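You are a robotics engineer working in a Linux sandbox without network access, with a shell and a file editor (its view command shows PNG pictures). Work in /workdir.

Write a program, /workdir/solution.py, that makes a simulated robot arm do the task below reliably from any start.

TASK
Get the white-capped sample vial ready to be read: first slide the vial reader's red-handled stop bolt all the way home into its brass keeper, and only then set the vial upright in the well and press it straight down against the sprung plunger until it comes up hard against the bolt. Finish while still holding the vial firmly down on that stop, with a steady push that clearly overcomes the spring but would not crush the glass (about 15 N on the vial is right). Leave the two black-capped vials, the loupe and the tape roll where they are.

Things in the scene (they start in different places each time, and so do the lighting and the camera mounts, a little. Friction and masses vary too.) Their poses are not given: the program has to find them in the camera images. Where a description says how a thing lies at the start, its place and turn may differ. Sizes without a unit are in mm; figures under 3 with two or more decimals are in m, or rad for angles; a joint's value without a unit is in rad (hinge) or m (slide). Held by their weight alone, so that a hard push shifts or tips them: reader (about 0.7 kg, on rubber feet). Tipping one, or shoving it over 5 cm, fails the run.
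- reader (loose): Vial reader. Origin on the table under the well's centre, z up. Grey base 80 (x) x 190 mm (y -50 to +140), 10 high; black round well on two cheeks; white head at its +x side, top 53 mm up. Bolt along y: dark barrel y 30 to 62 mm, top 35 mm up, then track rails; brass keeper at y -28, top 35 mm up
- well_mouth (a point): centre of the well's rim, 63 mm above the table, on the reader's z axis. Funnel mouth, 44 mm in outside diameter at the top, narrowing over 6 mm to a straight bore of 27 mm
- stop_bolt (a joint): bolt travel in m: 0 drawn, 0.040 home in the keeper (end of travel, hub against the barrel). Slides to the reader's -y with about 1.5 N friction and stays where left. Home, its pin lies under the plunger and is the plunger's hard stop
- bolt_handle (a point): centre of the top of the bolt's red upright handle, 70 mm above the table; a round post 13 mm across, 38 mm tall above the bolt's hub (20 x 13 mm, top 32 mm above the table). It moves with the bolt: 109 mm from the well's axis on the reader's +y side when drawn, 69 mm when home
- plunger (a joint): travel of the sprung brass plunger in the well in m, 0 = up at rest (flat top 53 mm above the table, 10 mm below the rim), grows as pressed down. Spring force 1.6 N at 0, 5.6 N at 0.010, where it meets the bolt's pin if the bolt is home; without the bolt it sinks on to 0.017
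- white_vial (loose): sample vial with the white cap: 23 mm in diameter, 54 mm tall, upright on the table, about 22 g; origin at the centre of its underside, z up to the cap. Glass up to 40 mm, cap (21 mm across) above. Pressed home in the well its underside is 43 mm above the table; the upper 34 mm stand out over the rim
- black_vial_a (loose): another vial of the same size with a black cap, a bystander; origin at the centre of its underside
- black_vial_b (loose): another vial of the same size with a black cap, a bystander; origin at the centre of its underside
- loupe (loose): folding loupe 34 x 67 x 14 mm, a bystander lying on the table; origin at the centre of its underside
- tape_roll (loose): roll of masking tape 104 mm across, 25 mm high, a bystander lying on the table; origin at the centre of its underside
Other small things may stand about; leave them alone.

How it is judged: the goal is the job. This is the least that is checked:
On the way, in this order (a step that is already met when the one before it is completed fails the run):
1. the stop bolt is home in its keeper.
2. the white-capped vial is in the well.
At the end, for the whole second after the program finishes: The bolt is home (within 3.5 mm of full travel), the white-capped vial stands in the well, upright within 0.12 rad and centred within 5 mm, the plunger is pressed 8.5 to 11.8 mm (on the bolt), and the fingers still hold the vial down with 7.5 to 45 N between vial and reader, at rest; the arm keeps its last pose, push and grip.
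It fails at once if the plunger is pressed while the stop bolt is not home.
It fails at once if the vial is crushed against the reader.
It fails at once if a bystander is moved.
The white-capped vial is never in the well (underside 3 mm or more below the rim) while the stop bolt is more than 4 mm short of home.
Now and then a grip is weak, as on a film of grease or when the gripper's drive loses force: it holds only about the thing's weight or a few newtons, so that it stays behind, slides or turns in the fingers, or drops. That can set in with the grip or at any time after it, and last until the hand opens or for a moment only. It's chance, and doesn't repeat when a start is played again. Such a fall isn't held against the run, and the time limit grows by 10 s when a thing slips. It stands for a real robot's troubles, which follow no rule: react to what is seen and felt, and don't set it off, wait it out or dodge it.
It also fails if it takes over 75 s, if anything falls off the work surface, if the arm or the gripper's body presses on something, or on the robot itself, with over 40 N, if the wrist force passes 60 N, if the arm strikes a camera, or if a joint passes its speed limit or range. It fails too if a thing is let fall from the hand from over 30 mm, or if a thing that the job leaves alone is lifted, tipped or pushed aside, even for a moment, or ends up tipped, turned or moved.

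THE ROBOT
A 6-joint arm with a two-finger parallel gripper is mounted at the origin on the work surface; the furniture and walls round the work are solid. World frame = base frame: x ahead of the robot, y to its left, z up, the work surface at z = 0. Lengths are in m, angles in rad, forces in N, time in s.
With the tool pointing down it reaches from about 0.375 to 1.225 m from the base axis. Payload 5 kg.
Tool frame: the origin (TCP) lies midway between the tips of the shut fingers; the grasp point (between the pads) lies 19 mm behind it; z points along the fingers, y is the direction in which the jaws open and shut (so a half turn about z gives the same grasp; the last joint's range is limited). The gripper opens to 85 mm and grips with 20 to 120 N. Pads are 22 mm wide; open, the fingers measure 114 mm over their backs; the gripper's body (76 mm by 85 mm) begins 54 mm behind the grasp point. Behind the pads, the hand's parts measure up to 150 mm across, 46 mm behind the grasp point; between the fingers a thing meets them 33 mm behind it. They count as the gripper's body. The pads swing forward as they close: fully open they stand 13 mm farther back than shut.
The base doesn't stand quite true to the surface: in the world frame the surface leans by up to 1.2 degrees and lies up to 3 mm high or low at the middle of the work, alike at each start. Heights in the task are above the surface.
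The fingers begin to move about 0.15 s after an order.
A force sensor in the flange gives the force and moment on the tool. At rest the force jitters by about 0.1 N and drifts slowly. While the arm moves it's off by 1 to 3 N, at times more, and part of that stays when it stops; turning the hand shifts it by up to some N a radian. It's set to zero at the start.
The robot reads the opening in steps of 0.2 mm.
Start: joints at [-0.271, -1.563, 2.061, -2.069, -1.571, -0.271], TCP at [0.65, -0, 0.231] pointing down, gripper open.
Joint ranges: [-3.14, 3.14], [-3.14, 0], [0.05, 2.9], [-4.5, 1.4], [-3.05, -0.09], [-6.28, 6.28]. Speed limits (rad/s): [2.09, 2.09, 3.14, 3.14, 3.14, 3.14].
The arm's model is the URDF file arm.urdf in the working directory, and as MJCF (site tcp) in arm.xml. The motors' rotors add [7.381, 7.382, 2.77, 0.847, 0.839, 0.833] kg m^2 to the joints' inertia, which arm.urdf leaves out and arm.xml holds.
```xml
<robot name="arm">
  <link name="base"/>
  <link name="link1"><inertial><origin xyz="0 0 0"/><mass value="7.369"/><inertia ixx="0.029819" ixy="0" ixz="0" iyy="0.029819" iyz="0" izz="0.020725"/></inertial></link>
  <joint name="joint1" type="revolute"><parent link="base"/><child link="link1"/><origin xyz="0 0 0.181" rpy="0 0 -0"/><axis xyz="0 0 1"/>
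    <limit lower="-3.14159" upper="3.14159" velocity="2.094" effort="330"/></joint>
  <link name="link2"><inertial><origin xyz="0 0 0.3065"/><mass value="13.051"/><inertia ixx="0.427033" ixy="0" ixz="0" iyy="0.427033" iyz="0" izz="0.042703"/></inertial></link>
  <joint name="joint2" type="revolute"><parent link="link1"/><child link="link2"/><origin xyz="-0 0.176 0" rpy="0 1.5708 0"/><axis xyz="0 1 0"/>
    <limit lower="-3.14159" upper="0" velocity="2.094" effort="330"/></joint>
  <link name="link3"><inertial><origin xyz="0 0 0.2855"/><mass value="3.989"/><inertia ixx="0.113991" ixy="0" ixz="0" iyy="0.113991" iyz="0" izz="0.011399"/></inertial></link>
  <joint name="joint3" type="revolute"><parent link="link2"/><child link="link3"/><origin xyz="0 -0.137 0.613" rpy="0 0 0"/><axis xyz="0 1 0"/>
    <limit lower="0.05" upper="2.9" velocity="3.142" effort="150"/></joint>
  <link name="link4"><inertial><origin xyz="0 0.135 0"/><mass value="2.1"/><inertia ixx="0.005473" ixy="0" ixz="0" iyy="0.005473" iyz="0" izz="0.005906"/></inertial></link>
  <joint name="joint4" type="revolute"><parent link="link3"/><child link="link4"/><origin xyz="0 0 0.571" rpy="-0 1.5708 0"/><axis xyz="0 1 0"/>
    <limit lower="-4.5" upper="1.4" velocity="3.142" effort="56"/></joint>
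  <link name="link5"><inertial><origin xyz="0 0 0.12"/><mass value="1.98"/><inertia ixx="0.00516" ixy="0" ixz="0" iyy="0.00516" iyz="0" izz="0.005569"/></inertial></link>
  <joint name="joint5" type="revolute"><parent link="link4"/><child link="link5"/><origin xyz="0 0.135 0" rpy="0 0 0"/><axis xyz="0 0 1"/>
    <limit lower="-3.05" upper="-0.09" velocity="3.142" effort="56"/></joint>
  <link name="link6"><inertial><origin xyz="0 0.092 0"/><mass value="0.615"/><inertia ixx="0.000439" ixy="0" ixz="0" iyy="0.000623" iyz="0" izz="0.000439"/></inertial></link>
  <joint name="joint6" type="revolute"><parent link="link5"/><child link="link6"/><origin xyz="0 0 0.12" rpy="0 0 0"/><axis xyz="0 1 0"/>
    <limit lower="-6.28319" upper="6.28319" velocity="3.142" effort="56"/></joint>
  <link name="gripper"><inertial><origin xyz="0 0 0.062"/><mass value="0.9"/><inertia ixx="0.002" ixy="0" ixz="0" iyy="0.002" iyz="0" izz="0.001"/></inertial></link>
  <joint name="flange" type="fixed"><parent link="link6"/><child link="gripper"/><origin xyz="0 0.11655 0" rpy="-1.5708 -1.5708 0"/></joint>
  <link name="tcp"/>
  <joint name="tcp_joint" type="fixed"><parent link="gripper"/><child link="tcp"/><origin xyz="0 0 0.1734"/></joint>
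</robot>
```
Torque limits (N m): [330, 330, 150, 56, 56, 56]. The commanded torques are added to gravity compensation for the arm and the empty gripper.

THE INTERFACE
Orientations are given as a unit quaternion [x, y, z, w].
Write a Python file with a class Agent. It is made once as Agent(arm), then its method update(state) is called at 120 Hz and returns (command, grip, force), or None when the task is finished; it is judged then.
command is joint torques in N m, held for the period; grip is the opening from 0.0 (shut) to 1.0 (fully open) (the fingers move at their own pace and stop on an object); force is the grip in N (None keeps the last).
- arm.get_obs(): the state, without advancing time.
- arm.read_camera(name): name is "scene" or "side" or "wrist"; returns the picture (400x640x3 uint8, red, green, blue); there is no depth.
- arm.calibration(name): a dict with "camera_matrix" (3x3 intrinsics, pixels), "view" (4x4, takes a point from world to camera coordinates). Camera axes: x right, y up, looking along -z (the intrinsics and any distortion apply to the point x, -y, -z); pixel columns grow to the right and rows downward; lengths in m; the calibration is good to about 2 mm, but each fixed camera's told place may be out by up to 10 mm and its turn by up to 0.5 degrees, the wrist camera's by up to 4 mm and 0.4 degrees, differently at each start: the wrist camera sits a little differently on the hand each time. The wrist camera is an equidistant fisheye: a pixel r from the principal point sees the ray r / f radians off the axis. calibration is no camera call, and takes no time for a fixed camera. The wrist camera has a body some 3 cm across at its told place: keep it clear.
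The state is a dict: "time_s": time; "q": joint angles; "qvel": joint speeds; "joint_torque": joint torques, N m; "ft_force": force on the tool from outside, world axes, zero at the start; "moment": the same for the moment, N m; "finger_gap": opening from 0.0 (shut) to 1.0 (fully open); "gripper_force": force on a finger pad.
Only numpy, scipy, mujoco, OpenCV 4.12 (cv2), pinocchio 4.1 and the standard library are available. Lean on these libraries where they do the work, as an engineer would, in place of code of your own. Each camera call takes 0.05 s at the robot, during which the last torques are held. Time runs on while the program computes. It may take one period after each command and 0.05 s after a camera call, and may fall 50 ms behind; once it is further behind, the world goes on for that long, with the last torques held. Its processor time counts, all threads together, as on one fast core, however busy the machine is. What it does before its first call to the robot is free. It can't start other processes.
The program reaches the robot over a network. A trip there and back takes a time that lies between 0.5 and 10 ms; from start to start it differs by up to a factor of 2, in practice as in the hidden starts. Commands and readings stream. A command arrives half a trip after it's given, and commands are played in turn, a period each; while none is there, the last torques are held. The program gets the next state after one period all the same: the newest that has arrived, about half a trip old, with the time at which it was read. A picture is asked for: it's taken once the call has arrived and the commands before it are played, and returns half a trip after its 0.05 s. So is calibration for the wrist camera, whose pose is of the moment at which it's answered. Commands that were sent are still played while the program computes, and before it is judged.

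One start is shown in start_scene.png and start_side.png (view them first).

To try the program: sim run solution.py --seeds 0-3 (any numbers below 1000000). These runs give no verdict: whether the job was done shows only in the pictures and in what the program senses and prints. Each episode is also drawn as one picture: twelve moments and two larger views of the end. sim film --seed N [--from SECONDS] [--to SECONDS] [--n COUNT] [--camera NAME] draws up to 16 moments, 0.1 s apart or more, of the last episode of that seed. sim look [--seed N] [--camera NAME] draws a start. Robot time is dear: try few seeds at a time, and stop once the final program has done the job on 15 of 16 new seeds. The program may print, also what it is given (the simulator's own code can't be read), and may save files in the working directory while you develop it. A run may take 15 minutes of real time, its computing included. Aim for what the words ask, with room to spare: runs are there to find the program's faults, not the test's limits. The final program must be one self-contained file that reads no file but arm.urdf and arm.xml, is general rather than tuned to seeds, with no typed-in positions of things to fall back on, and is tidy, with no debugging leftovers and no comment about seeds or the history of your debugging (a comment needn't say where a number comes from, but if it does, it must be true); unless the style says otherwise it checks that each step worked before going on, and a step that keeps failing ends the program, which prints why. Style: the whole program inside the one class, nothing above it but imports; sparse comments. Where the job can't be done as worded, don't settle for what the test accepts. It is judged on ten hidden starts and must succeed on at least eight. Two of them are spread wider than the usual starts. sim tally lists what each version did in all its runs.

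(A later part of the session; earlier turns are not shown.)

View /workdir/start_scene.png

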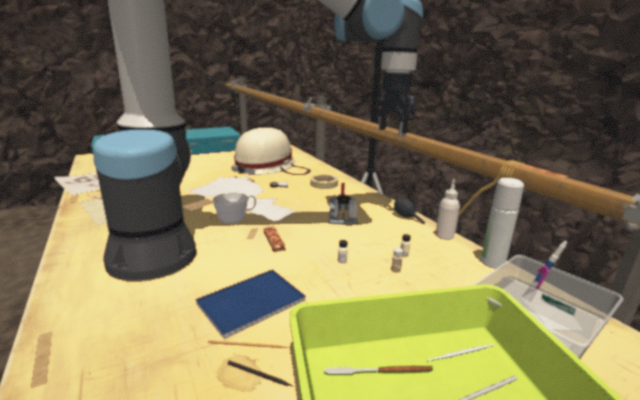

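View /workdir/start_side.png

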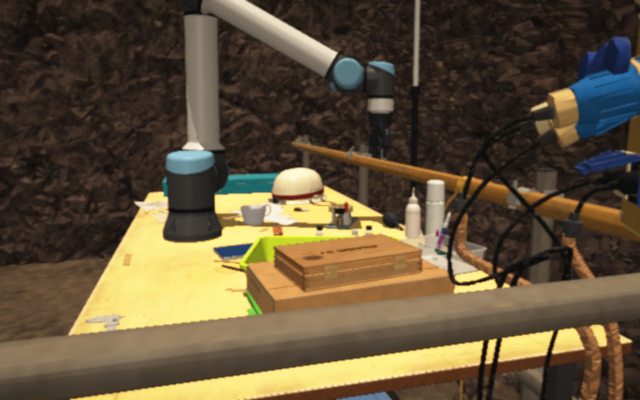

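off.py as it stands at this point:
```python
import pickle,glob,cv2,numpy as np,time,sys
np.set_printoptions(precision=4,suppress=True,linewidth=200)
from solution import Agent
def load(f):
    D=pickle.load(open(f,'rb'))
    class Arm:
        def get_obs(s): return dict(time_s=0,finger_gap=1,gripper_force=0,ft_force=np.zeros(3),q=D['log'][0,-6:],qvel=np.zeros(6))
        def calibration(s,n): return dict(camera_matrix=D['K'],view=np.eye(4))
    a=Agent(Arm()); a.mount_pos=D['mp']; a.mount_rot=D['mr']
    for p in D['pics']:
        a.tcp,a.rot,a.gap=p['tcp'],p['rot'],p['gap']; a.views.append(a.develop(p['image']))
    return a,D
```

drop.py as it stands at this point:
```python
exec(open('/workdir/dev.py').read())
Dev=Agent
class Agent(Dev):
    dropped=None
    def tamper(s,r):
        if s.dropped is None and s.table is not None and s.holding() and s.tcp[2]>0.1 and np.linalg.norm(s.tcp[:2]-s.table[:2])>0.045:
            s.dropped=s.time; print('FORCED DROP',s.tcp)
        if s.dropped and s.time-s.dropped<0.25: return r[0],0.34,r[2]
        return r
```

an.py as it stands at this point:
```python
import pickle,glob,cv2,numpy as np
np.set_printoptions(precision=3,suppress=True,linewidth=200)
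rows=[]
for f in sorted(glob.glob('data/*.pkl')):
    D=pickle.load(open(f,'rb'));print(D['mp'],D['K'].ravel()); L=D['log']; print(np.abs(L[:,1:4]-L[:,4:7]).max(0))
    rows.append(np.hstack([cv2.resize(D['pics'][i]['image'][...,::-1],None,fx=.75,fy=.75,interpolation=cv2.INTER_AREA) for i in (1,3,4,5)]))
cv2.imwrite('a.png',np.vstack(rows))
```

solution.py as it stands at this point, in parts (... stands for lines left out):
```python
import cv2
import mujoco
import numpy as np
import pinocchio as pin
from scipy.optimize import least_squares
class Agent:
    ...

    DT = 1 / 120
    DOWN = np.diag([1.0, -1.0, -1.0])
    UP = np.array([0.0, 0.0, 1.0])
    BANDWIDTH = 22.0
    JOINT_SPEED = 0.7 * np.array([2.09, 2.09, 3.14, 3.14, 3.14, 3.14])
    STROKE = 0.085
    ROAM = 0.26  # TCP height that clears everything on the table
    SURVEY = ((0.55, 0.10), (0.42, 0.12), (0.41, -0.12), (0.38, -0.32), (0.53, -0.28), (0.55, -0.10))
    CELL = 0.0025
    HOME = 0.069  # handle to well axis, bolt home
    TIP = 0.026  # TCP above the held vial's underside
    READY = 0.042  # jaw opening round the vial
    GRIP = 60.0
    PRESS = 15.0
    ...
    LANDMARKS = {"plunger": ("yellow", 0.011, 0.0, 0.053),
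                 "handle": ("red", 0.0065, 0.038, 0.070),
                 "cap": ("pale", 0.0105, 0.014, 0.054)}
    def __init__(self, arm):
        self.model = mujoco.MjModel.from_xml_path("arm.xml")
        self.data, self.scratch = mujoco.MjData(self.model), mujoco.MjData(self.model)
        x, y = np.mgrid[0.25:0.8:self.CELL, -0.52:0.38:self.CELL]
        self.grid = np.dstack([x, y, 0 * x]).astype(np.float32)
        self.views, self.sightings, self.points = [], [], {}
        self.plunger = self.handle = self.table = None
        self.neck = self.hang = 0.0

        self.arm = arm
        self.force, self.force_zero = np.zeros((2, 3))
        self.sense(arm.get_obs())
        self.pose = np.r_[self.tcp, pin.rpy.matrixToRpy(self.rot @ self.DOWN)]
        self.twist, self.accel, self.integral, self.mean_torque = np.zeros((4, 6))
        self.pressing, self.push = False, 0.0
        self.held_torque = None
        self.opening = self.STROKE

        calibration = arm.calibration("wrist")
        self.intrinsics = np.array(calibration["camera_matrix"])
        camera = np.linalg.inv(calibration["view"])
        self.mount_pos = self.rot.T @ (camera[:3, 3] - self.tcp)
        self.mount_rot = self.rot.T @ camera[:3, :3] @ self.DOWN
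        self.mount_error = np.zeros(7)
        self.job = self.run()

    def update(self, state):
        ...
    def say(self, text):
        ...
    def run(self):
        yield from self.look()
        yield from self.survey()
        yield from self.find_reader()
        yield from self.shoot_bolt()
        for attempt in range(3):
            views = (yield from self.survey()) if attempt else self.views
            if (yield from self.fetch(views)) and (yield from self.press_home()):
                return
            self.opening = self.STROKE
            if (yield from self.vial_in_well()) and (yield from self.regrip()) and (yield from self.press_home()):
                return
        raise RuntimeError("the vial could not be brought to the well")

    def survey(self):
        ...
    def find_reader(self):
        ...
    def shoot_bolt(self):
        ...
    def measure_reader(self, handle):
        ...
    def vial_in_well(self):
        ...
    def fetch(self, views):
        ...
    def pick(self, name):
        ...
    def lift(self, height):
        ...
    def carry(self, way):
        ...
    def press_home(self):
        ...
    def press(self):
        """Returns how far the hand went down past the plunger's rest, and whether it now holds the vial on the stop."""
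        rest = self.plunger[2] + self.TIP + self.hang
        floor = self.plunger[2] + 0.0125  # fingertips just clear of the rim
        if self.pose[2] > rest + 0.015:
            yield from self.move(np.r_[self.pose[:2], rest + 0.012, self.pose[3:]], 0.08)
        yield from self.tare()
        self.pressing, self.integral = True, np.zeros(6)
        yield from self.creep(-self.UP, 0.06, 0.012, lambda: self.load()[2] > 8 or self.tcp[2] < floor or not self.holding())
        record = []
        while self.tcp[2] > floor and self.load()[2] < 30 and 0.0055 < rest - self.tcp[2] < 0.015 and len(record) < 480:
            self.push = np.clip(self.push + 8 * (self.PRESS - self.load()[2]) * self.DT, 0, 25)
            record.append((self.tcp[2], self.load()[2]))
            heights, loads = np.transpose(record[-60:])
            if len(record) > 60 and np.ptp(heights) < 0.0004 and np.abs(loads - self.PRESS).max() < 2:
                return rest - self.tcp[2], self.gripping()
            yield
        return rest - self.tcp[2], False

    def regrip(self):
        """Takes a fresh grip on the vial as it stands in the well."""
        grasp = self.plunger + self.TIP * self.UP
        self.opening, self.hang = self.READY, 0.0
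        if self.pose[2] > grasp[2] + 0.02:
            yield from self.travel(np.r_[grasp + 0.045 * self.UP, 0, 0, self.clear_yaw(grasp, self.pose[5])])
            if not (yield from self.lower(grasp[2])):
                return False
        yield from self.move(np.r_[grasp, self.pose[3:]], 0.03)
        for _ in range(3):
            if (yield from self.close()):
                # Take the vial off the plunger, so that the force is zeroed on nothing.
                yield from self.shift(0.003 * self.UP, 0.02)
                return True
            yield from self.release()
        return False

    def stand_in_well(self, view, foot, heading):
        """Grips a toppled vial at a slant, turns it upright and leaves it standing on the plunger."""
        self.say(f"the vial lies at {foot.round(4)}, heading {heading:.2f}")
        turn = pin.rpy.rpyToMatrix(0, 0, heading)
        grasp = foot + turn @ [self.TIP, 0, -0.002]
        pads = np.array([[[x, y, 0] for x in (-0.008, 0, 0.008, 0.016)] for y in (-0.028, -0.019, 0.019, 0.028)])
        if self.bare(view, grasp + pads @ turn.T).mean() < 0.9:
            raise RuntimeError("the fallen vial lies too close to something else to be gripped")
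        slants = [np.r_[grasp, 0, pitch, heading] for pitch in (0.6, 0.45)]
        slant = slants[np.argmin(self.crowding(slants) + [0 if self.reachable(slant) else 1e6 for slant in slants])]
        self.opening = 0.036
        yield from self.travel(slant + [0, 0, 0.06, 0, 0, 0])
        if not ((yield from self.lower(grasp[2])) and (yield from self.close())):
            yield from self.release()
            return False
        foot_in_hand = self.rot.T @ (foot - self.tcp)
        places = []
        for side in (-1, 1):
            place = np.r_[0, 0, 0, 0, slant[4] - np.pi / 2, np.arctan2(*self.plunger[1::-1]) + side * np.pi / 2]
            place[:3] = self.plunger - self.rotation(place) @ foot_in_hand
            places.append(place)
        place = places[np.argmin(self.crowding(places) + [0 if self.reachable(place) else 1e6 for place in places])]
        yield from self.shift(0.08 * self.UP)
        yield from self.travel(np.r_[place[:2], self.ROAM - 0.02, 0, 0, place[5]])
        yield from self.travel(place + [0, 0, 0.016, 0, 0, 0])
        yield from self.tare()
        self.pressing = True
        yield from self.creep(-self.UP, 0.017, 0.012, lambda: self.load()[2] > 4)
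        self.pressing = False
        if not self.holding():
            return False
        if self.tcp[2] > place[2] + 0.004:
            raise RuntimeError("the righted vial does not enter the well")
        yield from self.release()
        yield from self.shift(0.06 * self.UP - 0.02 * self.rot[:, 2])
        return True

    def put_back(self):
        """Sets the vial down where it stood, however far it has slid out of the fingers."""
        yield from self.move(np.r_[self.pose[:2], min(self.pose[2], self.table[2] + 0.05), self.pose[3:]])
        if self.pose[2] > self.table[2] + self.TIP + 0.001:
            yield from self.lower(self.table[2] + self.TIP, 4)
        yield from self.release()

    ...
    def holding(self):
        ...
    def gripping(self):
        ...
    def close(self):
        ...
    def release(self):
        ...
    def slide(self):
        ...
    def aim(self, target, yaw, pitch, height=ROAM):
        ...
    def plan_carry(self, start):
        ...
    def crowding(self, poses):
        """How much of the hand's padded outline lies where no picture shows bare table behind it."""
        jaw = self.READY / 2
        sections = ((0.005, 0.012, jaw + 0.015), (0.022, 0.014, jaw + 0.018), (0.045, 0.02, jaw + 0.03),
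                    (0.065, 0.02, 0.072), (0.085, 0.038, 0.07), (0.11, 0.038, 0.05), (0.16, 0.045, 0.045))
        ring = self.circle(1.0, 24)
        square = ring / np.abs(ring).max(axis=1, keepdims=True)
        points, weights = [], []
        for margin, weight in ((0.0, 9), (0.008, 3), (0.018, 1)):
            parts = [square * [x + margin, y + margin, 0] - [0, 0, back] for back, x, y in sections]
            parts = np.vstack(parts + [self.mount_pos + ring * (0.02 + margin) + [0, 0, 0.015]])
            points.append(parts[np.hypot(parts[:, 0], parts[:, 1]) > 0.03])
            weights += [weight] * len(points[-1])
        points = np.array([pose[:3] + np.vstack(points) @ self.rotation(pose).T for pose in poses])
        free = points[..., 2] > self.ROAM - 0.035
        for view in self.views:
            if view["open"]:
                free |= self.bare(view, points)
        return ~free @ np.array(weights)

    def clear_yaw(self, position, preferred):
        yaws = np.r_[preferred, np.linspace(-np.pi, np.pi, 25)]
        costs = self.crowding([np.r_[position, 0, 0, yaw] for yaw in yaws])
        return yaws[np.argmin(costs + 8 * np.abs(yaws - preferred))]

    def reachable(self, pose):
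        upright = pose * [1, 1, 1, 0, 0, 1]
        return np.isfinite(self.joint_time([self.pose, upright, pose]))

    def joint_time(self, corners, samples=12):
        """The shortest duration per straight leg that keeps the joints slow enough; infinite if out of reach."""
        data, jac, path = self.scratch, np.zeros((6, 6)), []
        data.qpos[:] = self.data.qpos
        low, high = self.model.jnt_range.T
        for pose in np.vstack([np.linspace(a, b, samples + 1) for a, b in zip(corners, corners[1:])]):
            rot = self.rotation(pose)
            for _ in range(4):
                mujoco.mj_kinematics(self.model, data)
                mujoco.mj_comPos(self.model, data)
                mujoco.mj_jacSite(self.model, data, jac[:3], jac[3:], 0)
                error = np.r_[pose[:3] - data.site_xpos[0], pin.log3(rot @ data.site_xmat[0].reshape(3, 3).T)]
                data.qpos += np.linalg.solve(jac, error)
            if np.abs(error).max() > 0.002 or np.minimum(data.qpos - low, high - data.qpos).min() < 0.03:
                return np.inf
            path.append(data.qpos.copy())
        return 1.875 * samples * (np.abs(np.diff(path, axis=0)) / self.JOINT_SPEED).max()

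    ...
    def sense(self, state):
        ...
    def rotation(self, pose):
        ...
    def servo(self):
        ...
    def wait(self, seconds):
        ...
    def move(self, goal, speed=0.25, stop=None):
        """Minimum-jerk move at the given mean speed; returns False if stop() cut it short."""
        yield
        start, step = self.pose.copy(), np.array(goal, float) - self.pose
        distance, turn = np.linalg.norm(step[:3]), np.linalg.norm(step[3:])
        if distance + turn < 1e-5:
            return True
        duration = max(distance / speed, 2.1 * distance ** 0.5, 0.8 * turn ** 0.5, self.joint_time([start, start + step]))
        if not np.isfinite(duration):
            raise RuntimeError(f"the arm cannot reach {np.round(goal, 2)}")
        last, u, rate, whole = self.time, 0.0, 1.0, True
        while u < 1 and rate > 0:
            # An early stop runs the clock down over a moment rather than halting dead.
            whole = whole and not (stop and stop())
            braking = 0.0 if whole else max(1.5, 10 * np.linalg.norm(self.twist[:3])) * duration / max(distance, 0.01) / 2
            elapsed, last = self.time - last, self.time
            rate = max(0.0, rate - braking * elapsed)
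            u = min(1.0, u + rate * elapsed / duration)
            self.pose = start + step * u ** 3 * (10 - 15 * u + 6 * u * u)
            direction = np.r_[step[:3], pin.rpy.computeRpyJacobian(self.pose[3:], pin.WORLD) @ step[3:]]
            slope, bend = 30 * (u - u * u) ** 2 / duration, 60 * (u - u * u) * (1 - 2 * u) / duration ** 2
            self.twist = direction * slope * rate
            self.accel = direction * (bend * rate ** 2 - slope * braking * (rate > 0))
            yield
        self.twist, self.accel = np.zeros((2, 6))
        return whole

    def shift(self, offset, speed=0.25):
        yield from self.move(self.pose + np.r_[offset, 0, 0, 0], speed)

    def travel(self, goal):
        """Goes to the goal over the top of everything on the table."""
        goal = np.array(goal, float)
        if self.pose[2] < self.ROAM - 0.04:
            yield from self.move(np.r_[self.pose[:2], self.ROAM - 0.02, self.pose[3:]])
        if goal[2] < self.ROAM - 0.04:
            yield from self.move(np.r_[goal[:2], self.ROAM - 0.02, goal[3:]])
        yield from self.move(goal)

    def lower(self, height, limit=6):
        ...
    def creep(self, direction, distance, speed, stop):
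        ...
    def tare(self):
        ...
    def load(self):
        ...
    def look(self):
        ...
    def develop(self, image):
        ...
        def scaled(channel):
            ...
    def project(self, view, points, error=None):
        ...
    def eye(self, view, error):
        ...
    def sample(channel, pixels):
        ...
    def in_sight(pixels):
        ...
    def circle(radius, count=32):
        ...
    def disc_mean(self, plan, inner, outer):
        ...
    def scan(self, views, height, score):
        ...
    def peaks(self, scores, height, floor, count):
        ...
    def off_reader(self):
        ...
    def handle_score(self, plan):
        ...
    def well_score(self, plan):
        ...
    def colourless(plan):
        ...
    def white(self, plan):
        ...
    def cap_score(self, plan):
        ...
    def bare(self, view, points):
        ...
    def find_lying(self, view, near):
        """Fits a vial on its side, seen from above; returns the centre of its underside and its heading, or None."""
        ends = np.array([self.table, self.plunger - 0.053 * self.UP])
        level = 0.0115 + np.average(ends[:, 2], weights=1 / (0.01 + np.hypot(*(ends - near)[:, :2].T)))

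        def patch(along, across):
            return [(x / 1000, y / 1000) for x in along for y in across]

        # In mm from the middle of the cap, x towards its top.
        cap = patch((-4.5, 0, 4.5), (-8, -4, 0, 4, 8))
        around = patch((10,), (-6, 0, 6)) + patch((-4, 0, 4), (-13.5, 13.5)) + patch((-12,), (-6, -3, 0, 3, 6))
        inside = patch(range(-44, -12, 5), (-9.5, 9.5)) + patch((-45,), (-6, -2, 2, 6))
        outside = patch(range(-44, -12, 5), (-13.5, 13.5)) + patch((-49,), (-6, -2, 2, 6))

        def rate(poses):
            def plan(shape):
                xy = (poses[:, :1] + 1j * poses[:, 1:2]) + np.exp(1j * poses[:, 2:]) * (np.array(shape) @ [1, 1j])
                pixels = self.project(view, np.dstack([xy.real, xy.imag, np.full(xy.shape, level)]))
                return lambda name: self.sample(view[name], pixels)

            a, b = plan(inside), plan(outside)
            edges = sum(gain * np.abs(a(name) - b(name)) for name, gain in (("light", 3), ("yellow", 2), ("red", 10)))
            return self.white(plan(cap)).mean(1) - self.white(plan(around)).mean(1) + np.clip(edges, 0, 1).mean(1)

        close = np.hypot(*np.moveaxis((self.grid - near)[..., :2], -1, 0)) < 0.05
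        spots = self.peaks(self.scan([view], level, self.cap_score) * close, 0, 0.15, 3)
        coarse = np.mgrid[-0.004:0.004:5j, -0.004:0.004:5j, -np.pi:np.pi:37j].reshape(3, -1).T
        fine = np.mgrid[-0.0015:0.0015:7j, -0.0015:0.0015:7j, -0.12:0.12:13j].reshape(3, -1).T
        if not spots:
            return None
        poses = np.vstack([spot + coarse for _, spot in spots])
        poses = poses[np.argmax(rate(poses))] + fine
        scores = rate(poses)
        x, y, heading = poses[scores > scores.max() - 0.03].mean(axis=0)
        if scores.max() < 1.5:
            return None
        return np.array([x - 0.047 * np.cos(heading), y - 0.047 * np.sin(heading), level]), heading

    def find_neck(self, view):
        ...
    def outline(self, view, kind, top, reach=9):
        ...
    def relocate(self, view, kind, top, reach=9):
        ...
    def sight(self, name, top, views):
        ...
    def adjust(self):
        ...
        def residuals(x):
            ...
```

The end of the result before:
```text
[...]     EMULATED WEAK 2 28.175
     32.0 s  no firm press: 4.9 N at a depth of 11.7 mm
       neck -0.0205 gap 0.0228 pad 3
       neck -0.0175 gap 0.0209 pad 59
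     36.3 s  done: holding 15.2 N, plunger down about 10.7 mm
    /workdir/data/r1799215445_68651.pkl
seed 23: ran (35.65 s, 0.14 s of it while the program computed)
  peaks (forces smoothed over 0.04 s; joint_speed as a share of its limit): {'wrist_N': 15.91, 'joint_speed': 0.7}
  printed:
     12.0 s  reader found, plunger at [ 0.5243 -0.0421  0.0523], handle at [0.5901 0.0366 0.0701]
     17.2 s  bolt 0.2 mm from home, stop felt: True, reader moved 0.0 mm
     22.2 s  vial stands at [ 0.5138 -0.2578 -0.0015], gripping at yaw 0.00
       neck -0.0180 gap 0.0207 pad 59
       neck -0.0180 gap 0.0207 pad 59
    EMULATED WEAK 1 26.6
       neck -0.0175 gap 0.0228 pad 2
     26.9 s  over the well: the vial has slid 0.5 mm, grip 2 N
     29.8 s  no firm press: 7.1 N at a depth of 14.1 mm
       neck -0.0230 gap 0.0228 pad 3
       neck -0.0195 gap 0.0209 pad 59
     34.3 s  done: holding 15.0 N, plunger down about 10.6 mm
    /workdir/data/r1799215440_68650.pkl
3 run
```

```bash
cd /workdir; python - <<'E'
s=open('solution.py').read()
def rep(a,b):
    global s
    assert s.count(a)==1,a; s=s.replace(a,b)
def sub(a,b,new):
    global s
    i=s.index(a); j=s.index(b,i); s=s[:i]+new+s[j:]
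sub("        yield from self.creep(-self.UP, 0.06","    def regrip",'''        yield from self.creep(-self.UP, 0.06, 0.012,
                              lambda: self.load()[2] > 8 or self.tcp[2] < floor or not self.holding())
        record, deadline = [], self.time + 3
        while self.gripping() and self.time < deadline and self.load()[2] < 30:
            depth = rest - self.tcp[2]
            if self.tcp[2] < floor or not 0.0055 < depth < 0.0145:
                break
            self.push = np.clip(self.push + 8 * (self.PRESS - self.load()[2]) * self.DT, 0, 25)
            record.append((depth, self.load()[2]))
            depths, loads = np.transpose(record[-60:])
            if len(record) > 60 and np.ptp(depths) < 0.0004 and np.abs(loads - self.PRESS).max() < 2:
                return depth, True
            yield
        return rest - self.tcp[2], False

''')
rep('''            self.opening = self.STROKE
            if (yield from self.vial_in_well())''','''            yield from self.rise()
            self.opening = self.STROKE
            if (yield from self.vial_in_well())''')
rep('''        if self.pose[2] < self.ROAM - 0.04:
            yield from self.move(np.r_[self.pose[:2], self.ROAM - 0.02, self.pose[3:]])
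        if goal[2] < self.ROAM - 0.04:
            yield from self.move(np.r_[goal[:2], self.ROAM - 0.02, goal[3:]])
''','''        yield from self.rise()
        if goal[2] < self.CLEAR:
            yield from self.move(np.r_[goal[:2], self.CLEAR, goal[3:]])
''')
rep('''    def travel(self''','''    def rise(self):
        if self.pose[2] < self.CLEAR - 0.02:
            yield from self.move(np.r_[self.pose[:2], self.CLEAR, self.pose[3:]])

    def travel(self''')
rep("    ROAM = 0.26  # TCP height that clears everything on the table\n","    CLEAR = 0.24  # TCP height that clears everything on the table\n    VIEW = 0.26\n")
s=s.replace("self.ROAM - 0.02,","self.CLEAR,").replace("self.ROAM - 0.035","self.CLEAR - 0.015").replace("ROAM","VIEW")
rep('''        slant = slants[np.argmin(self.crowding(slants) + [0 if self.reachable(slant) else 1e6 for slant in slants])]''','''        slant = self.roomiest(slants)''')
rep('''        place = places[np.argmin(self.crowding(places) + [0 if self.reachable(place) else 1e6 for place in places])]''','''        place = self.roomiest(places)''')
sub("    def reachable(","    def joint_time",'''    def roomiest(self, poses):
        """The least crowded of the slanted poses that the arm can reach."""
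        times = [self.joint_time([self.pose, pose * [1, 1, 1, 0, 0, 1], pose]) for pose in poses]
        return poses[np.argmin(self.crowding(poses) + times)]

''')
rep('''        slants = [np.r_[grasp, 0, pitch, heading] for pitch in (0.6, 0.45)]
        slant = self.roomiest(slants)''','''        slant = self.roomiest([np.r_[grasp, 0, pitch, heading] for pitch in (0.6, 0.45)])''')
rep('''            braking = 0.0 if whole else max(1.5, 10 * np.linalg.norm(self.twist[:3])) * duration / max(distance, 0.01) / 2
''','''            braking = 0.0 if whole else max(0.75, 5 * np.linalg.norm(self.twist[:3])) * duration / max(distance, 0.01)
''')
rep('''        if not spots:
            return None
        poses = np''','''        poses = np''')
rep('''0, 0.15, 3)
''','''0, 0.15, 3)
        if not spots:
            return None
''')
open('solution.py','w').write(s)
E
sed -n 1,345p solution.py; awk 'length>120' solution.py
```

```text
import cv2
import mujoco
import numpy as np
import pinocchio as pin
from scipy.optimize import least_squares


class Agent:
    """Slides the reader's bolt home, then presses the white-capped vial down onto it.

    The job is a generator that yields once per control period. Poses are
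    [x, y, z, roll, pitch, yaw] of the TCP; zero angles point the tool straight down.
    """

    DT = 1 / 120
    DOWN = np.diag([1.0, -1.0, -1.0])
    UP = np.array([0.0, 0.0, 1.0])
    BANDWIDTH = 22.0
    JOINT_SPEED = 0.7 * np.array([2.09, 2.09, 3.14, 3.14, 3.14, 3.14])
    STROKE = 0.085
    CLEAR = 0.24  # TCP height that clears everything on the table
    VIEW = 0.26
    SURVEY = ((0.55, 0.10), (0.42, 0.12), (0.41, -0.12), (0.38, -0.32), (0.53, -0.28), (0.55, -0.10))
    CELL = 0.0025
    HOME = 0.069  # handle to well axis, bolt home
    TIP = 0.026  # TCP above the held vial's underside
    READY = 0.042  # jaw opening round the vial
    GRIP = 60.0
    PRESS = 15.0
    # Landmarks are upright cylinders: colour channel, radius, length, height of the top above the table.
    LANDMARKS = {"plunger": ("yellow", 0.011, 0.0, 0.053),
                 "handle": ("red", 0.0065, 0.038, 0.070),
                 "cap": ("pale", 0.0105, 0.014, 0.054)}

    def __init__(self, arm):
        self.model = mujoco.MjModel.from_xml_path("arm.xml")
        self.data, self.scratch = mujoco.MjData(self.model), mujoco.MjData(self.model)
        x, y = np.mgrid[0.25:0.8:self.CELL, -0.52:0.38:self.CELL]
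        self.grid = np.dstack([x, y, 0 * x]).astype(np.float32)
        self.views, self.sightings, self.points = [], [], {}
        self.plunger = self.handle = self.table = None
        self.neck = self.hang = 0.0

        self.arm = arm
        self.force, self.force_zero = np.zeros((2, 3))
        self.sense(arm.get_obs())
        self.pose = np.r_[self.tcp, pin.rpy.matrixToRpy(self.rot @ self.DOWN)]
        self.twist, self.accel, self.integral, self.mean_torque = np.zeros((4, 6))
        self.pressing, self.push = False, 0.0
        self.held_torque = None
        self.opening = self.STROKE

        calibration = arm.calibration("wrist")
        self.intrinsics = np.array(calibration["camera_matrix"])
        camera = np.linalg.inv(calibration["view"])
        self.mount_pos = self.rot.T @ (camera[:3, 3] - self.tcp)
        self.mount_rot = self.rot.T @ camera[:3, :3] @ self.DOWN
        self.mount_error = np.zeros(7)
        self.job = self.run()

    def update(self, state):
        self.sense(state)
        try:
            next(self.job)
        except StopIteration:
            return None
        except RuntimeError as reason:
            self.say(f"giving up: {reason}")
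            return None
        torque = self.servo() if self.held_torque is None else self.held_torque
        return torque, self.opening / self.STROKE, self.GRIP

    def say(self, text):
        print(f"{self.time:5.1f} s  {text}")

    # ---- the job ----

    def run(self):
        yield from self.look()
        yield from self.survey()
        yield from self.find_reader()
        yield from self.shoot_bolt()
        for attempt in range(3):
            views = (yield from self.survey()) if attempt else self.views
            if (yield from self.fetch(views)) and (yield from self.press_home()):
                return
            yield from self.rise()
            self.opening = self.STROKE
            if (yield from self.vial_in_well()) and (yield from self.regrip()) and (yield from self.press_home()):
                return
        raise RuntimeError("the vial could not be brought to the well")

    def survey(self):
        first = len(self.views)
        for x, y in self.SURVEY:
            yield from self.travel([x, y, self.VIEW, 0, 0, 0])
            yield from self.look()
        return self.views[first:]

    def find_reader(self):
        wells = self.peaks(self.scan(self.views, 0.056, self.well_score), 0.053, 0.1, 8)
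        handles = self.peaks(self.scan(self.views, 0.055, self.handle_score), 0.070, 0.1, 8)
        pairs = [(a * b, well, handle) for a, well in wells for b, handle in handles
                 if 0.06 < np.hypot(*(well - handle)[:2]) < 0.12]
        for _, well, handle in sorted(pairs, key=lambda pair: -pair[0])[:2]:
            # Turned and tilted views show up the error in the camera's mount.
            for yaw in (1.1, -1.1):
                yield from self.travel(self.aim(0.6 * well + 0.4 * handle, yaw, 0.3))
                yield from self.look()
            self.sightings = []
            if min(self.sight("plunger", well, self.views), self.sight("handle", handle, self.views)) >= 2:
                self.adjust()
                well, handle = self.points["plunger"], self.points["handle"]
                yaw = np.arctan2(*(well - handle)[1::-1])
                yield from self.travel(self.aim(0.5 * (well + handle), yaw, 0, 0.13))
                view = yield from self.look()
                self.sight("plunger", well, [view])
                self.sight("handle", handle, [view])
                self.adjust()
                self.plunger, self.handle = self.points["plunger"], self.points["handle"]
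                self.say(f"reader found, plunger at {self.plunger.round(4)}, handle at {self.handle.round(4)}")
                return
        raise RuntimeError("the reader was not found")

    def shoot_bolt(self):
        """Pushes the handle with the side of the shut fingers, well above the hub and the barrel."""
        standoff = 0.0065 + 0.011
        for _ in range(3):
            along = np.r_[(self.plunger - self.handle)[:2], 0]
            along /= np.linalg.norm(along)
            yaw = np.arctan2(along[1], along[0])
            start = self.handle - 0.022 * self.UP - (standoff + 0.008) * along
            home = np.r_[self.plunger[:2], start[2]] - (self.HOME + standoff) * along
            self.opening = 0.0
            yield from self.move(np.r_[start + 0.04 * self.UP, 0, 0, yaw], 0.1)
            if not (yield from self.lower(start[2])):
                raise RuntimeError("blocked on the way down beside the bolt's handle")
            yield from self.tare()
            yield from self.move(np.r_[home - 0.003 * along, 0, 0, yaw], 0.03, lambda: -self.load() @ along > 7)
            # The reader itself slides at a few newtons, so the end stop is only a small rise over the bolt's drag.
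            limit = max(self.pad_force, 0.6) + 0.45
            felt = not (yield from self.creep(along, 0.005, 0.004, lambda: self.pad_force > limit))
            handle = np.r_[(self.tcp + standoff * along)[:2], self.handle[2]]
            yield from self.shift(-0.006 * along)
            yield from self.shift(0.05 * self.UP)
            self.opening = self.STROKE
            moved = yield from self.measure_reader(handle)
            short = np.hypot(*(self.handle - self.plunger)[:2]) - self.HOME
            self.say(f"bolt {short * 1000:.1f} mm from home, stop felt: {felt}, reader moved {moved * 1000:.1f} mm")
            if short < (0.0015 if felt else 0.001):
                return
        raise RuntimeError("the bolt does not go home")

    def measure_reader(self, handle):
        """Updates the plunger and the handle from close by; returns how far the well has moved."""
        for shift in (0, -0.03, 0.03):
            yield from self.move(self.aim(0.6 * self.plunger + 0.4 * handle + [shift, 0, 0], self.pose[5], 0, 0.15))
            view = yield from self.look()
            found = self.relocate(view, "plunger", self.plunger, 14), self.relocate(view, "handle", handle, 14)
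            if found[0] is not None and found[1] is not None:
                moved = np.linalg.norm(found[0] - self.plunger)
                self.plunger, self.handle = found
                return moved
        raise RuntimeError("the reader can no longer be made out")

    def vial_in_well(self):
        yield from self.travel(self.aim(self.plunger, self.pose[5], 0))
        view = yield from self.look()
        plunger = self.relocate(view, "plunger", self.plunger, 12)
        if plunger is not None:
            self.plunger = plunger
            return False
        pixels = self.project(view, self.plunger + 0.054 * self.UP + self.circle(0.006))
        return self.white(lambda name: self.sample(view[name], pixels[None])).mean() > 0.6

    def fetch(self, views):
        """Finds the vial and brings it to the well, held from above; False if it got away."""
        fallen = self.table is not None
        guesses = [peak for height in ((0.051, 0.017) if fallen else (0.051,))
                   for peak in self.peaks(self.scan(views, height, self.cap_score) * self.off_reader(), 0.054, 0.3, 3)]
        for _, guess in sorted(guesses, key=lambda peak: -peak[0])[:3]:
            yield from self.travel(self.aim(guess, 0, 0))
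            view = yield from self.look()
            lying = self.find_lying(view, guess) if fallen else None
            if lying is not None:
                return (yield from self.stand_in_well(view, *lying)) and (yield from self.regrip())
            cap, name = self.relocate(view, "cap", guess), f"cap {len(self.views)}"
            if cap is not None:
                self.sight(name, cap, [seen for seen in views if seen is not view] + [view])
                self.adjust()
                if abs(self.points[name][2] - self.plunger[2]) < 0.014:
                    return (yield from self.pick(name))
                self.sightings = [sighting for sighting in self.sightings if sighting[0] != name]
        self.say("the white-capped vial was not found")
        return False

    def pick(self, name):
        """Grips the standing vial and, once it comes up firmly, carries it to the well."""
        grasp = self.points[name] - (0.054 - self.TIP) * self.UP
        yaw = self.clear_yaw(grasp, 0.0)
        self.opening = self.READY
        yield from self.travel(np.r_[grasp + 0.07 * self.UP, 0, 0, yaw])
        view = yield from self.look()
        if self.sight(name, self.points[name], [view]):
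            self.adjust()
        cap = self.points[name]
        way = self.plan_carry(self.pose)
        for _ in range(4):
            self.table = cap - 0.054 * self.UP
            self.say(f"vial stands at {self.table.round(4)}, gripping at yaw {yaw:.2f}")
            yield from self.move(np.r_[cap[:2], self.pose[2:]])
            if not (yield from self.lower(self.table[2] + self.TIP)):
                self.say("blocked on the way down round the vial")
                return False
            if (yield from self.close()) and (yield from self.lift(way[0][2])):
                return (yield from self.carry(way))
            yield from self.put_back()
            yield from self.shift(0.07 * self.UP)
            cap = self.relocate((yield from self.look()), "cap", cap, 14)
            if cap is None:
                return False
        raise RuntimeError("the vial cannot be gripped firmly")

    def lift(self, height):
        yield from self.shift(0.010 * self.UP, 0.025)
        slid = yield from self.slide()
        if abs(slid) > 0.0025:
            self.say(f"the vial slid {slid * 1000:.0f} mm on lifting")
        elif (yield from self.move(np.r_[self.pose[:2], height, self.pose[3:]], stop=lambda: not self.gripping())):
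            return True
        else:
            self.say("the grip went weak on the way up")
        return False

    def carry(self, way):
        for goal in way:
            if not (yield from self.move(goal, stop=lambda: not self.holding())):
                self.say("the vial fell on the way")
                return False
        self.hang = yield from self.slide()
        self.say(f"over the well: the vial has slid {self.hang * 1000:.1f} mm, grip {self.pad_force:.0f} N")
        return self.holding()

    def press_home(self):
        for _ in range(5):
            depth, firm = yield from self.press()
            if firm:
                self.say(f"done: holding {self.load()[2]:.1f} N, plunger down about {depth * 1000:.1f} mm")
                self.held_torque = self.mean_torque.copy()
                yield from self.wait(0.03)
                return True
            self.say(f"no firm press: {self.load()[2]:.1f} N at a depth of {depth * 1000:.1f} mm")
            # Let the spring up before letting go, or it would throw the vial out.
            self.push = 0.0
            yield from self.creep(self.UP, 0.013, 0.02, lambda: self.load()[2] < 2)
            self.pressing = False
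            if not self.holding():
                return False
            if depth + (yield from self.slide()) - self.hang < -0.002:
                self.say("the vial does not enter the well; setting it down to measure again")
                yield from self.shift(0.03 * self.UP)
                yield from self.travel(np.r_[self.table + 0.08 * self.UP, self.pose[3:]])
                yield from self.put_back()
                return False
            yield from self.release()
            if not (yield from self.regrip()):
                return False
        raise RuntimeError("the vial cannot be held down on the stop")

    def press(self):
        """Returns how far the hand went down past the plunger's rest, and whether it now holds the vial on the stop."""
        rest = self.plunger[2] + self.TIP + self.hang
        floor = self.plunger[2] + 0.0125  # fingertips just clear of the rim
        if self.pose[2] > rest + 0.015:
            yield from self.move(np.r_[self.pose[:2], rest + 0.012, self.pose[3:]], 0.08)
        yield from self.tare()
        self.pressing, self.integral = True, np.zeros(6)
        yield from self.creep(-self.UP, 0.06, 0.012,
                              lambda: self.load()[2] > 8 or self.tcp[2] < floor or not self.holding())
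        record, deadline = [], self.time + 3
        while self.gripping() and self.time < deadline and self.load()[2] < 30:
            depth = rest - self.tcp[2]
            if self.tcp[2] < floor or not 0.0055 < depth < 0.0145:
                break
            self.push = np.clip(self.push + 8 * (self.PRESS - self.load()[2]) * self.DT, 0, 25)
            record.append((depth, self.load()[2]))
            depths, loads = np.transpose(record[-60:])
            if len(record) > 60 and np.ptp(depths) < 0.0004 and np.abs(loads - self.PRESS).max() < 2:
                return depth, True
            yield
        return rest - self.tcp[2], False

    def regrip(self):
        """Takes a fresh grip on the vial as it stands in the well."""
        grasp = self.plunger + self.TIP * self.UP
        self.opening, self.hang = self.READY, 0.0
        if self.pose[2] > grasp[2] + 0.02:
            yield from self.travel(np.r_[grasp + 0.045 * self.UP, 0, 0, self.clear_yaw(grasp, self.pose[5])])
            if not (yield from self.lower(grasp[2])):
                return False
        yield from self.move(np.r_[grasp, self.pose[3:]], 0.03)
        for _ in range(3):
            if (yield from self.close()):
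                # Take the vial off the plunger, so that the force is zeroed on nothing.
                yield from self.shift(0.003 * self.UP, 0.02)
                return True
            yield from self.release()
        return False

    def stand_in_well(self, view, foot, heading):
        """Grips a toppled vial at a slant, turns it upright and leaves it standing on the plunger."""
        self.say(f"the vial lies at {foot.round(4)}, heading {heading:.2f}")
        turn = pin.rpy.rpyToMatrix(0, 0, heading)
        grasp = foot + turn @ [self.TIP, 0, -0.002]
        pads = np.array([[[x, y, 0] for x in (-0.008, 0, 0.008, 0.016)] for y in (-0.028, -0.019, 0.019, 0.028)])
        if self.bare(view, grasp + pads @ turn.T).mean() < 0.9:
            raise RuntimeError("the fallen vial lies too close to something else to be gripped")
        slant = self.roomiest([np.r_[grasp, 0, pitch, heading] for pitch in (0.6, 0.45)])
        self.opening = 0.036
        yield from self.travel(slant + [0, 0, 0.06, 0, 0, 0])
        if not ((yield from self.lower(grasp[2])) and (yield from self.close())):
            yield from self.release()
            return False
        foot_in_hand = self.rot.T @ (foot - self.tcp)
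        places = []
        for side in (-1, 1):
            place = np.r_[0, 0, 0, 0, slant[4] - np.pi / 2, np.arctan2(*self.plunger[1::-1]) + side * np.pi / 2]
            place[:3] = self.plunger - self.rotation(place) @ foot_in_hand
            places.append(place)
        place = self.roomiest(places)
        yield from self.shift(0.08 * self.UP)
        yield from self.travel(np.r_[place[:2], self.CLEAR, 0, 0, place[5]])
        yield from self.travel(place + [0, 0, 0.016, 0, 0, 0])
        yield from self.tare()
        self.pressing = True
        yield from self.creep(-self.UP, 0.017, 0.012, lambda: self.load()[2] > 4)
        self.pressing = False
        if not self.holding():
            return False
        if self.tcp[2] > place[2] + 0.004:
            raise RuntimeError("the righted vial does not enter the well")
        yield from self.release()
        yield from self.shift(0.06 * self.UP - 0.02 * self.rot[:, 2])
        return True

        duration = max(distance / speed, 2.1 * distance ** 0.5, 0.8 * turn ** 0.5, self.joint_time([start, start + step]))
```

```bash
cd /workdir; python - <<'E'
s=open('solution.py').read()
def rep(a,b):
    global s
    assert s.count(a)==1,a; s=s.replace(a,b)
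rep('''        yield from self.move(np.r_[self.pose[:2], min(self.pose[2], self.table[2] + 0.05), self.pose[3:]])
        if self.pose[2] > self.table[2] + self.TIP + 0.001:''','''        yield from self.move(np.r_[self.pose[:2], min(self.pose[2], self.table[2] + 0.05), self.pose[3:]],
                             stop=lambda: not self.holding())
        if self.holding() and self.pose[2] > self.table[2] + self.TIP + 0.001:''')
rep('''0.8 * turn ** 0.5, self.joint_time([start, start + step]))''','''0.8 * turn ** 0.5, self.joint_time([start, goal]))''')
open('solution.py','w').write(s)
E
cat > t4.py <<'E'
from off import *
seen=set()
for f in sorted(glob.glob('data/*.pkl')):
    a,D=load(f)
    if D.get('plunger') is None: continue
    k=tuple(D['plunger'][:2].round(2))
    if k in seen: continue
    seen.add(k); a.plunger=D['plunger']; a.handle=D['handle']; a.mount_error=D['err']; V=a.views[:9]
    m=a.scan(V,.051,a.cap_score)*a.off_reader(); P=a.peaks(m,.054,.02,3)
    anyv=a.scan(V,.051,lambda p:a.disc_mean(a.colourless(p),0,.009)-a.disc_mean(a.colourless(p),.015,.022))*a.off_reader()*(a.grid[...,1]<-.05)*(a.grid[...,0]<.67)*(a.grid[...,1]>-.43)
    bl=a.scan(V,.054,lambda p:a.disc_mean(p('blue'),0,.007))
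    out=[]
    for sc,p in a.peaks(anyv,.054,.1,3):
        c=(int(round((p[0]-.25)/.0025)),int(round((p[1]+.52)/.0025))); out.append('%.2f/%.2f'%(m[c[0]-2:c[0]+3,c[1]-2:c[1]+3].max(),bl[c]))
    w=a.peaks(a.scan(a.views[:7],.056,a.well_score),0,.02,2); h=a.peaks(a.scan(a.views[:7],.055,a.handle_score),0,.02,2)
    print(['%.2f'%s for s,_ in P],'vials score/blue',out,'well',['%.2f'%s for s,_ in w],'handle',['%.2f'%s for s,_ in h])
E
python t4.py
```

```text
Traceback (most recent call last):
  File "/workdir/t4.py", line 14, in <module>
    c=(int(round((p[0]-.25)/.0025)),int(round((p[1]+.52)/.0025))); out.append('%.2f/%.2f'%(m[c[0]-2:c[0]+3,c[1]-2:c[1]+3].max(),bl[c]))
                                                                                           ~~~~~~~~~~~~~~~~~~~~~~~~~~~~~~~~~~^^
ValueError: zero-size array to reduction operation maximum which has no identity
```

```bash
cd /workdir; sed -i 's/\*(a.grid\[...,0\]<.67)/*(a.grid[...,0]<.67)*(a.grid[...,0]>.3)/' t4.py; python t4.py
```

```text
['0.71', '0.36', '0.33'] vials score/blue ['0.71/1.41', '0.18/0.47', '0.23/0.79'] well ['0.36', '0.16'] handle ['0.76', '0.25']
['0.81', '0.39', '0.31'] vials score/blue ['0.81/1.31', '0.27/0.64', '0.09/0.43'] well ['0.37', '0.16'] handle ['0.60', '0.21']
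['0.83', '0.40', '0.30'] vials score/blue ['0.83/1.33', '0.09/0.38', '0.03/0.34'] well ['0.49', '0.16'] handle ['0.81', '0.21']
['0.81', '0.52', '0.38'] vials score/blue ['0.81/1.40', '0.02/0.34', '0.03/0.28'] well ['0.49', '0.18'] handle ['0.71', '0.27']
['0.86', '0.36', '0.35'] vials score/blue ['0.86/1.27', '0.01/0.33', '0.05/0.32'] well ['0.57', '0.18'] handle ['0.85', '0.32']
['0.76', '0.43', '0.28'] vials score/blue ['0.76/1.28', '0.17/0.44', '0.08/0.38'] well ['0.40', '0.17'] handle ['0.85', '0.19']
['0.74', '0.40', '0.36'] vials score/blue ['0.74/1.26', '0.02/0.31', '0.09/0.37'] well ['0.58', '0.18'] handle ['0.74', '0.37']
['0.83', '0.44', '0.36'] vials score/blue ['0.83/1.42', '-0.00/0.35', '0.03/0.28'] well ['0.57', '0.17'] handle ['0.83', '0.33']
['0.74', '0.38', '0.33'] vials score/blue ['0.74/1.35', '0.11/0.41', '0.09/0.35'] well ['0.42', '0.17'] handle ['0.83', '0.25']
['0.66', '0.33', '0.30'] vials score/blue ['0.05/0.36', '0.18/0.41', '0.66/1.46'] well ['0.56', '0.18'] handle ['0.86', '0.34']
['0.83', '0.38', '0.30'] vials score/blue ['0.83/1.42', '0.04/0.32', '0.08/0.38'] well ['0.61', '0.18'] handle ['0.86', '0.32']
['0.81', '0.46', '0.31'] vials score/blue ['0.81/1.37', '0.01/0.35', '-0.00/0.32'] well ['0.61', '0.18'] handle ['0.85', '0.36']
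['0.75', '0.40', '0.32'] vials score/blue ['0.07/0.35', '0.01/0.25', '0.75/1.36'] well ['0.55', '0.19'] handle ['0.83', '0.29']
['0.76', '0.42', '0.31'] vials score/blue ['0.76/1.57', '0.08/0.36', '0.07/0.36'] well ['0.60', '0.16'] handle ['0.83', '0.33']
['0.74', '0.44', '0.30'] vials score/blue ['0.02/0.32', '-0.02/0.31', '0.74/1.23'] well ['0.59', '0.17'] handle ['0.85', '0.32']
['0.87', '0.43', '0.32'] vials score/blue ['0.87/1.51', '-0.00/0.33', '0.05/0.32'] well ['0.58', '0.18'] handle ['0.86', '0.31']
```

```bash
cd /workdir; python - <<'E'
s=open('solution.py').read()
def rep(a,b):
    global s
    assert s.count(a)==1,a; s=s.replace(a,b)
rep("for attempt in range(3):","for attempt, yaw in enumerate((0.0, 0.6, -0.6)):")
rep("self.fetch(views))","self.fetch(views, yaw))")
rep("def fetch(self, views):","def fetch(self, views, yaw):")
rep("self.aim(guess, 0, 0)","self.aim(guess, yaw, 0)")
rep("self.off_reader(), 0.054, 0.3, 3)","self.off_reader(), 0.054, 0.4, 3)")
open('solution.py','w').write(s)
E
sim run drop.py --seeds 7 2>&1 | grep -v '  ba \['| sed 's/   crowd [0-9]* [0-9]*//g' | grep -v 'neck' | cut -c1-200
```

```text
seed 7: ran (60.3 s, 0.21 s of it while the program computed)
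  peaks (forces smoothed over 0.04 s; joint_speed as a share of its limit): {'wrist_N': 16.03, 'joint_speed': 0.7}
  printed:
     11.9 s  reader found, plunger at [0.4115 0.1191 0.0556], handle at [0.4408 0.221  0.0739]
     17.1 s  bolt 0.4 mm from home, stop felt: True, reader moved 0.2 mm
     23.3 s  vial stands at [ 0.5361 -0.3516 -0.0021], gripping at yaw 1.83
    FORCED DROP [ 0.5243 -0.307   0.1156]
     28.1 s  the vial fell on the way
     38.4 s  the vial lies at [ 0.4805 -0.2222  0.0112], heading 2.43
     59.0 s  done: holding 15.0 N, plunger down about 10.6 mm
    /workdir/data/r1799215604_68654.pkl
seed 7 drawn, picture: /workdir/pics/film_29_7.png
1 run
```

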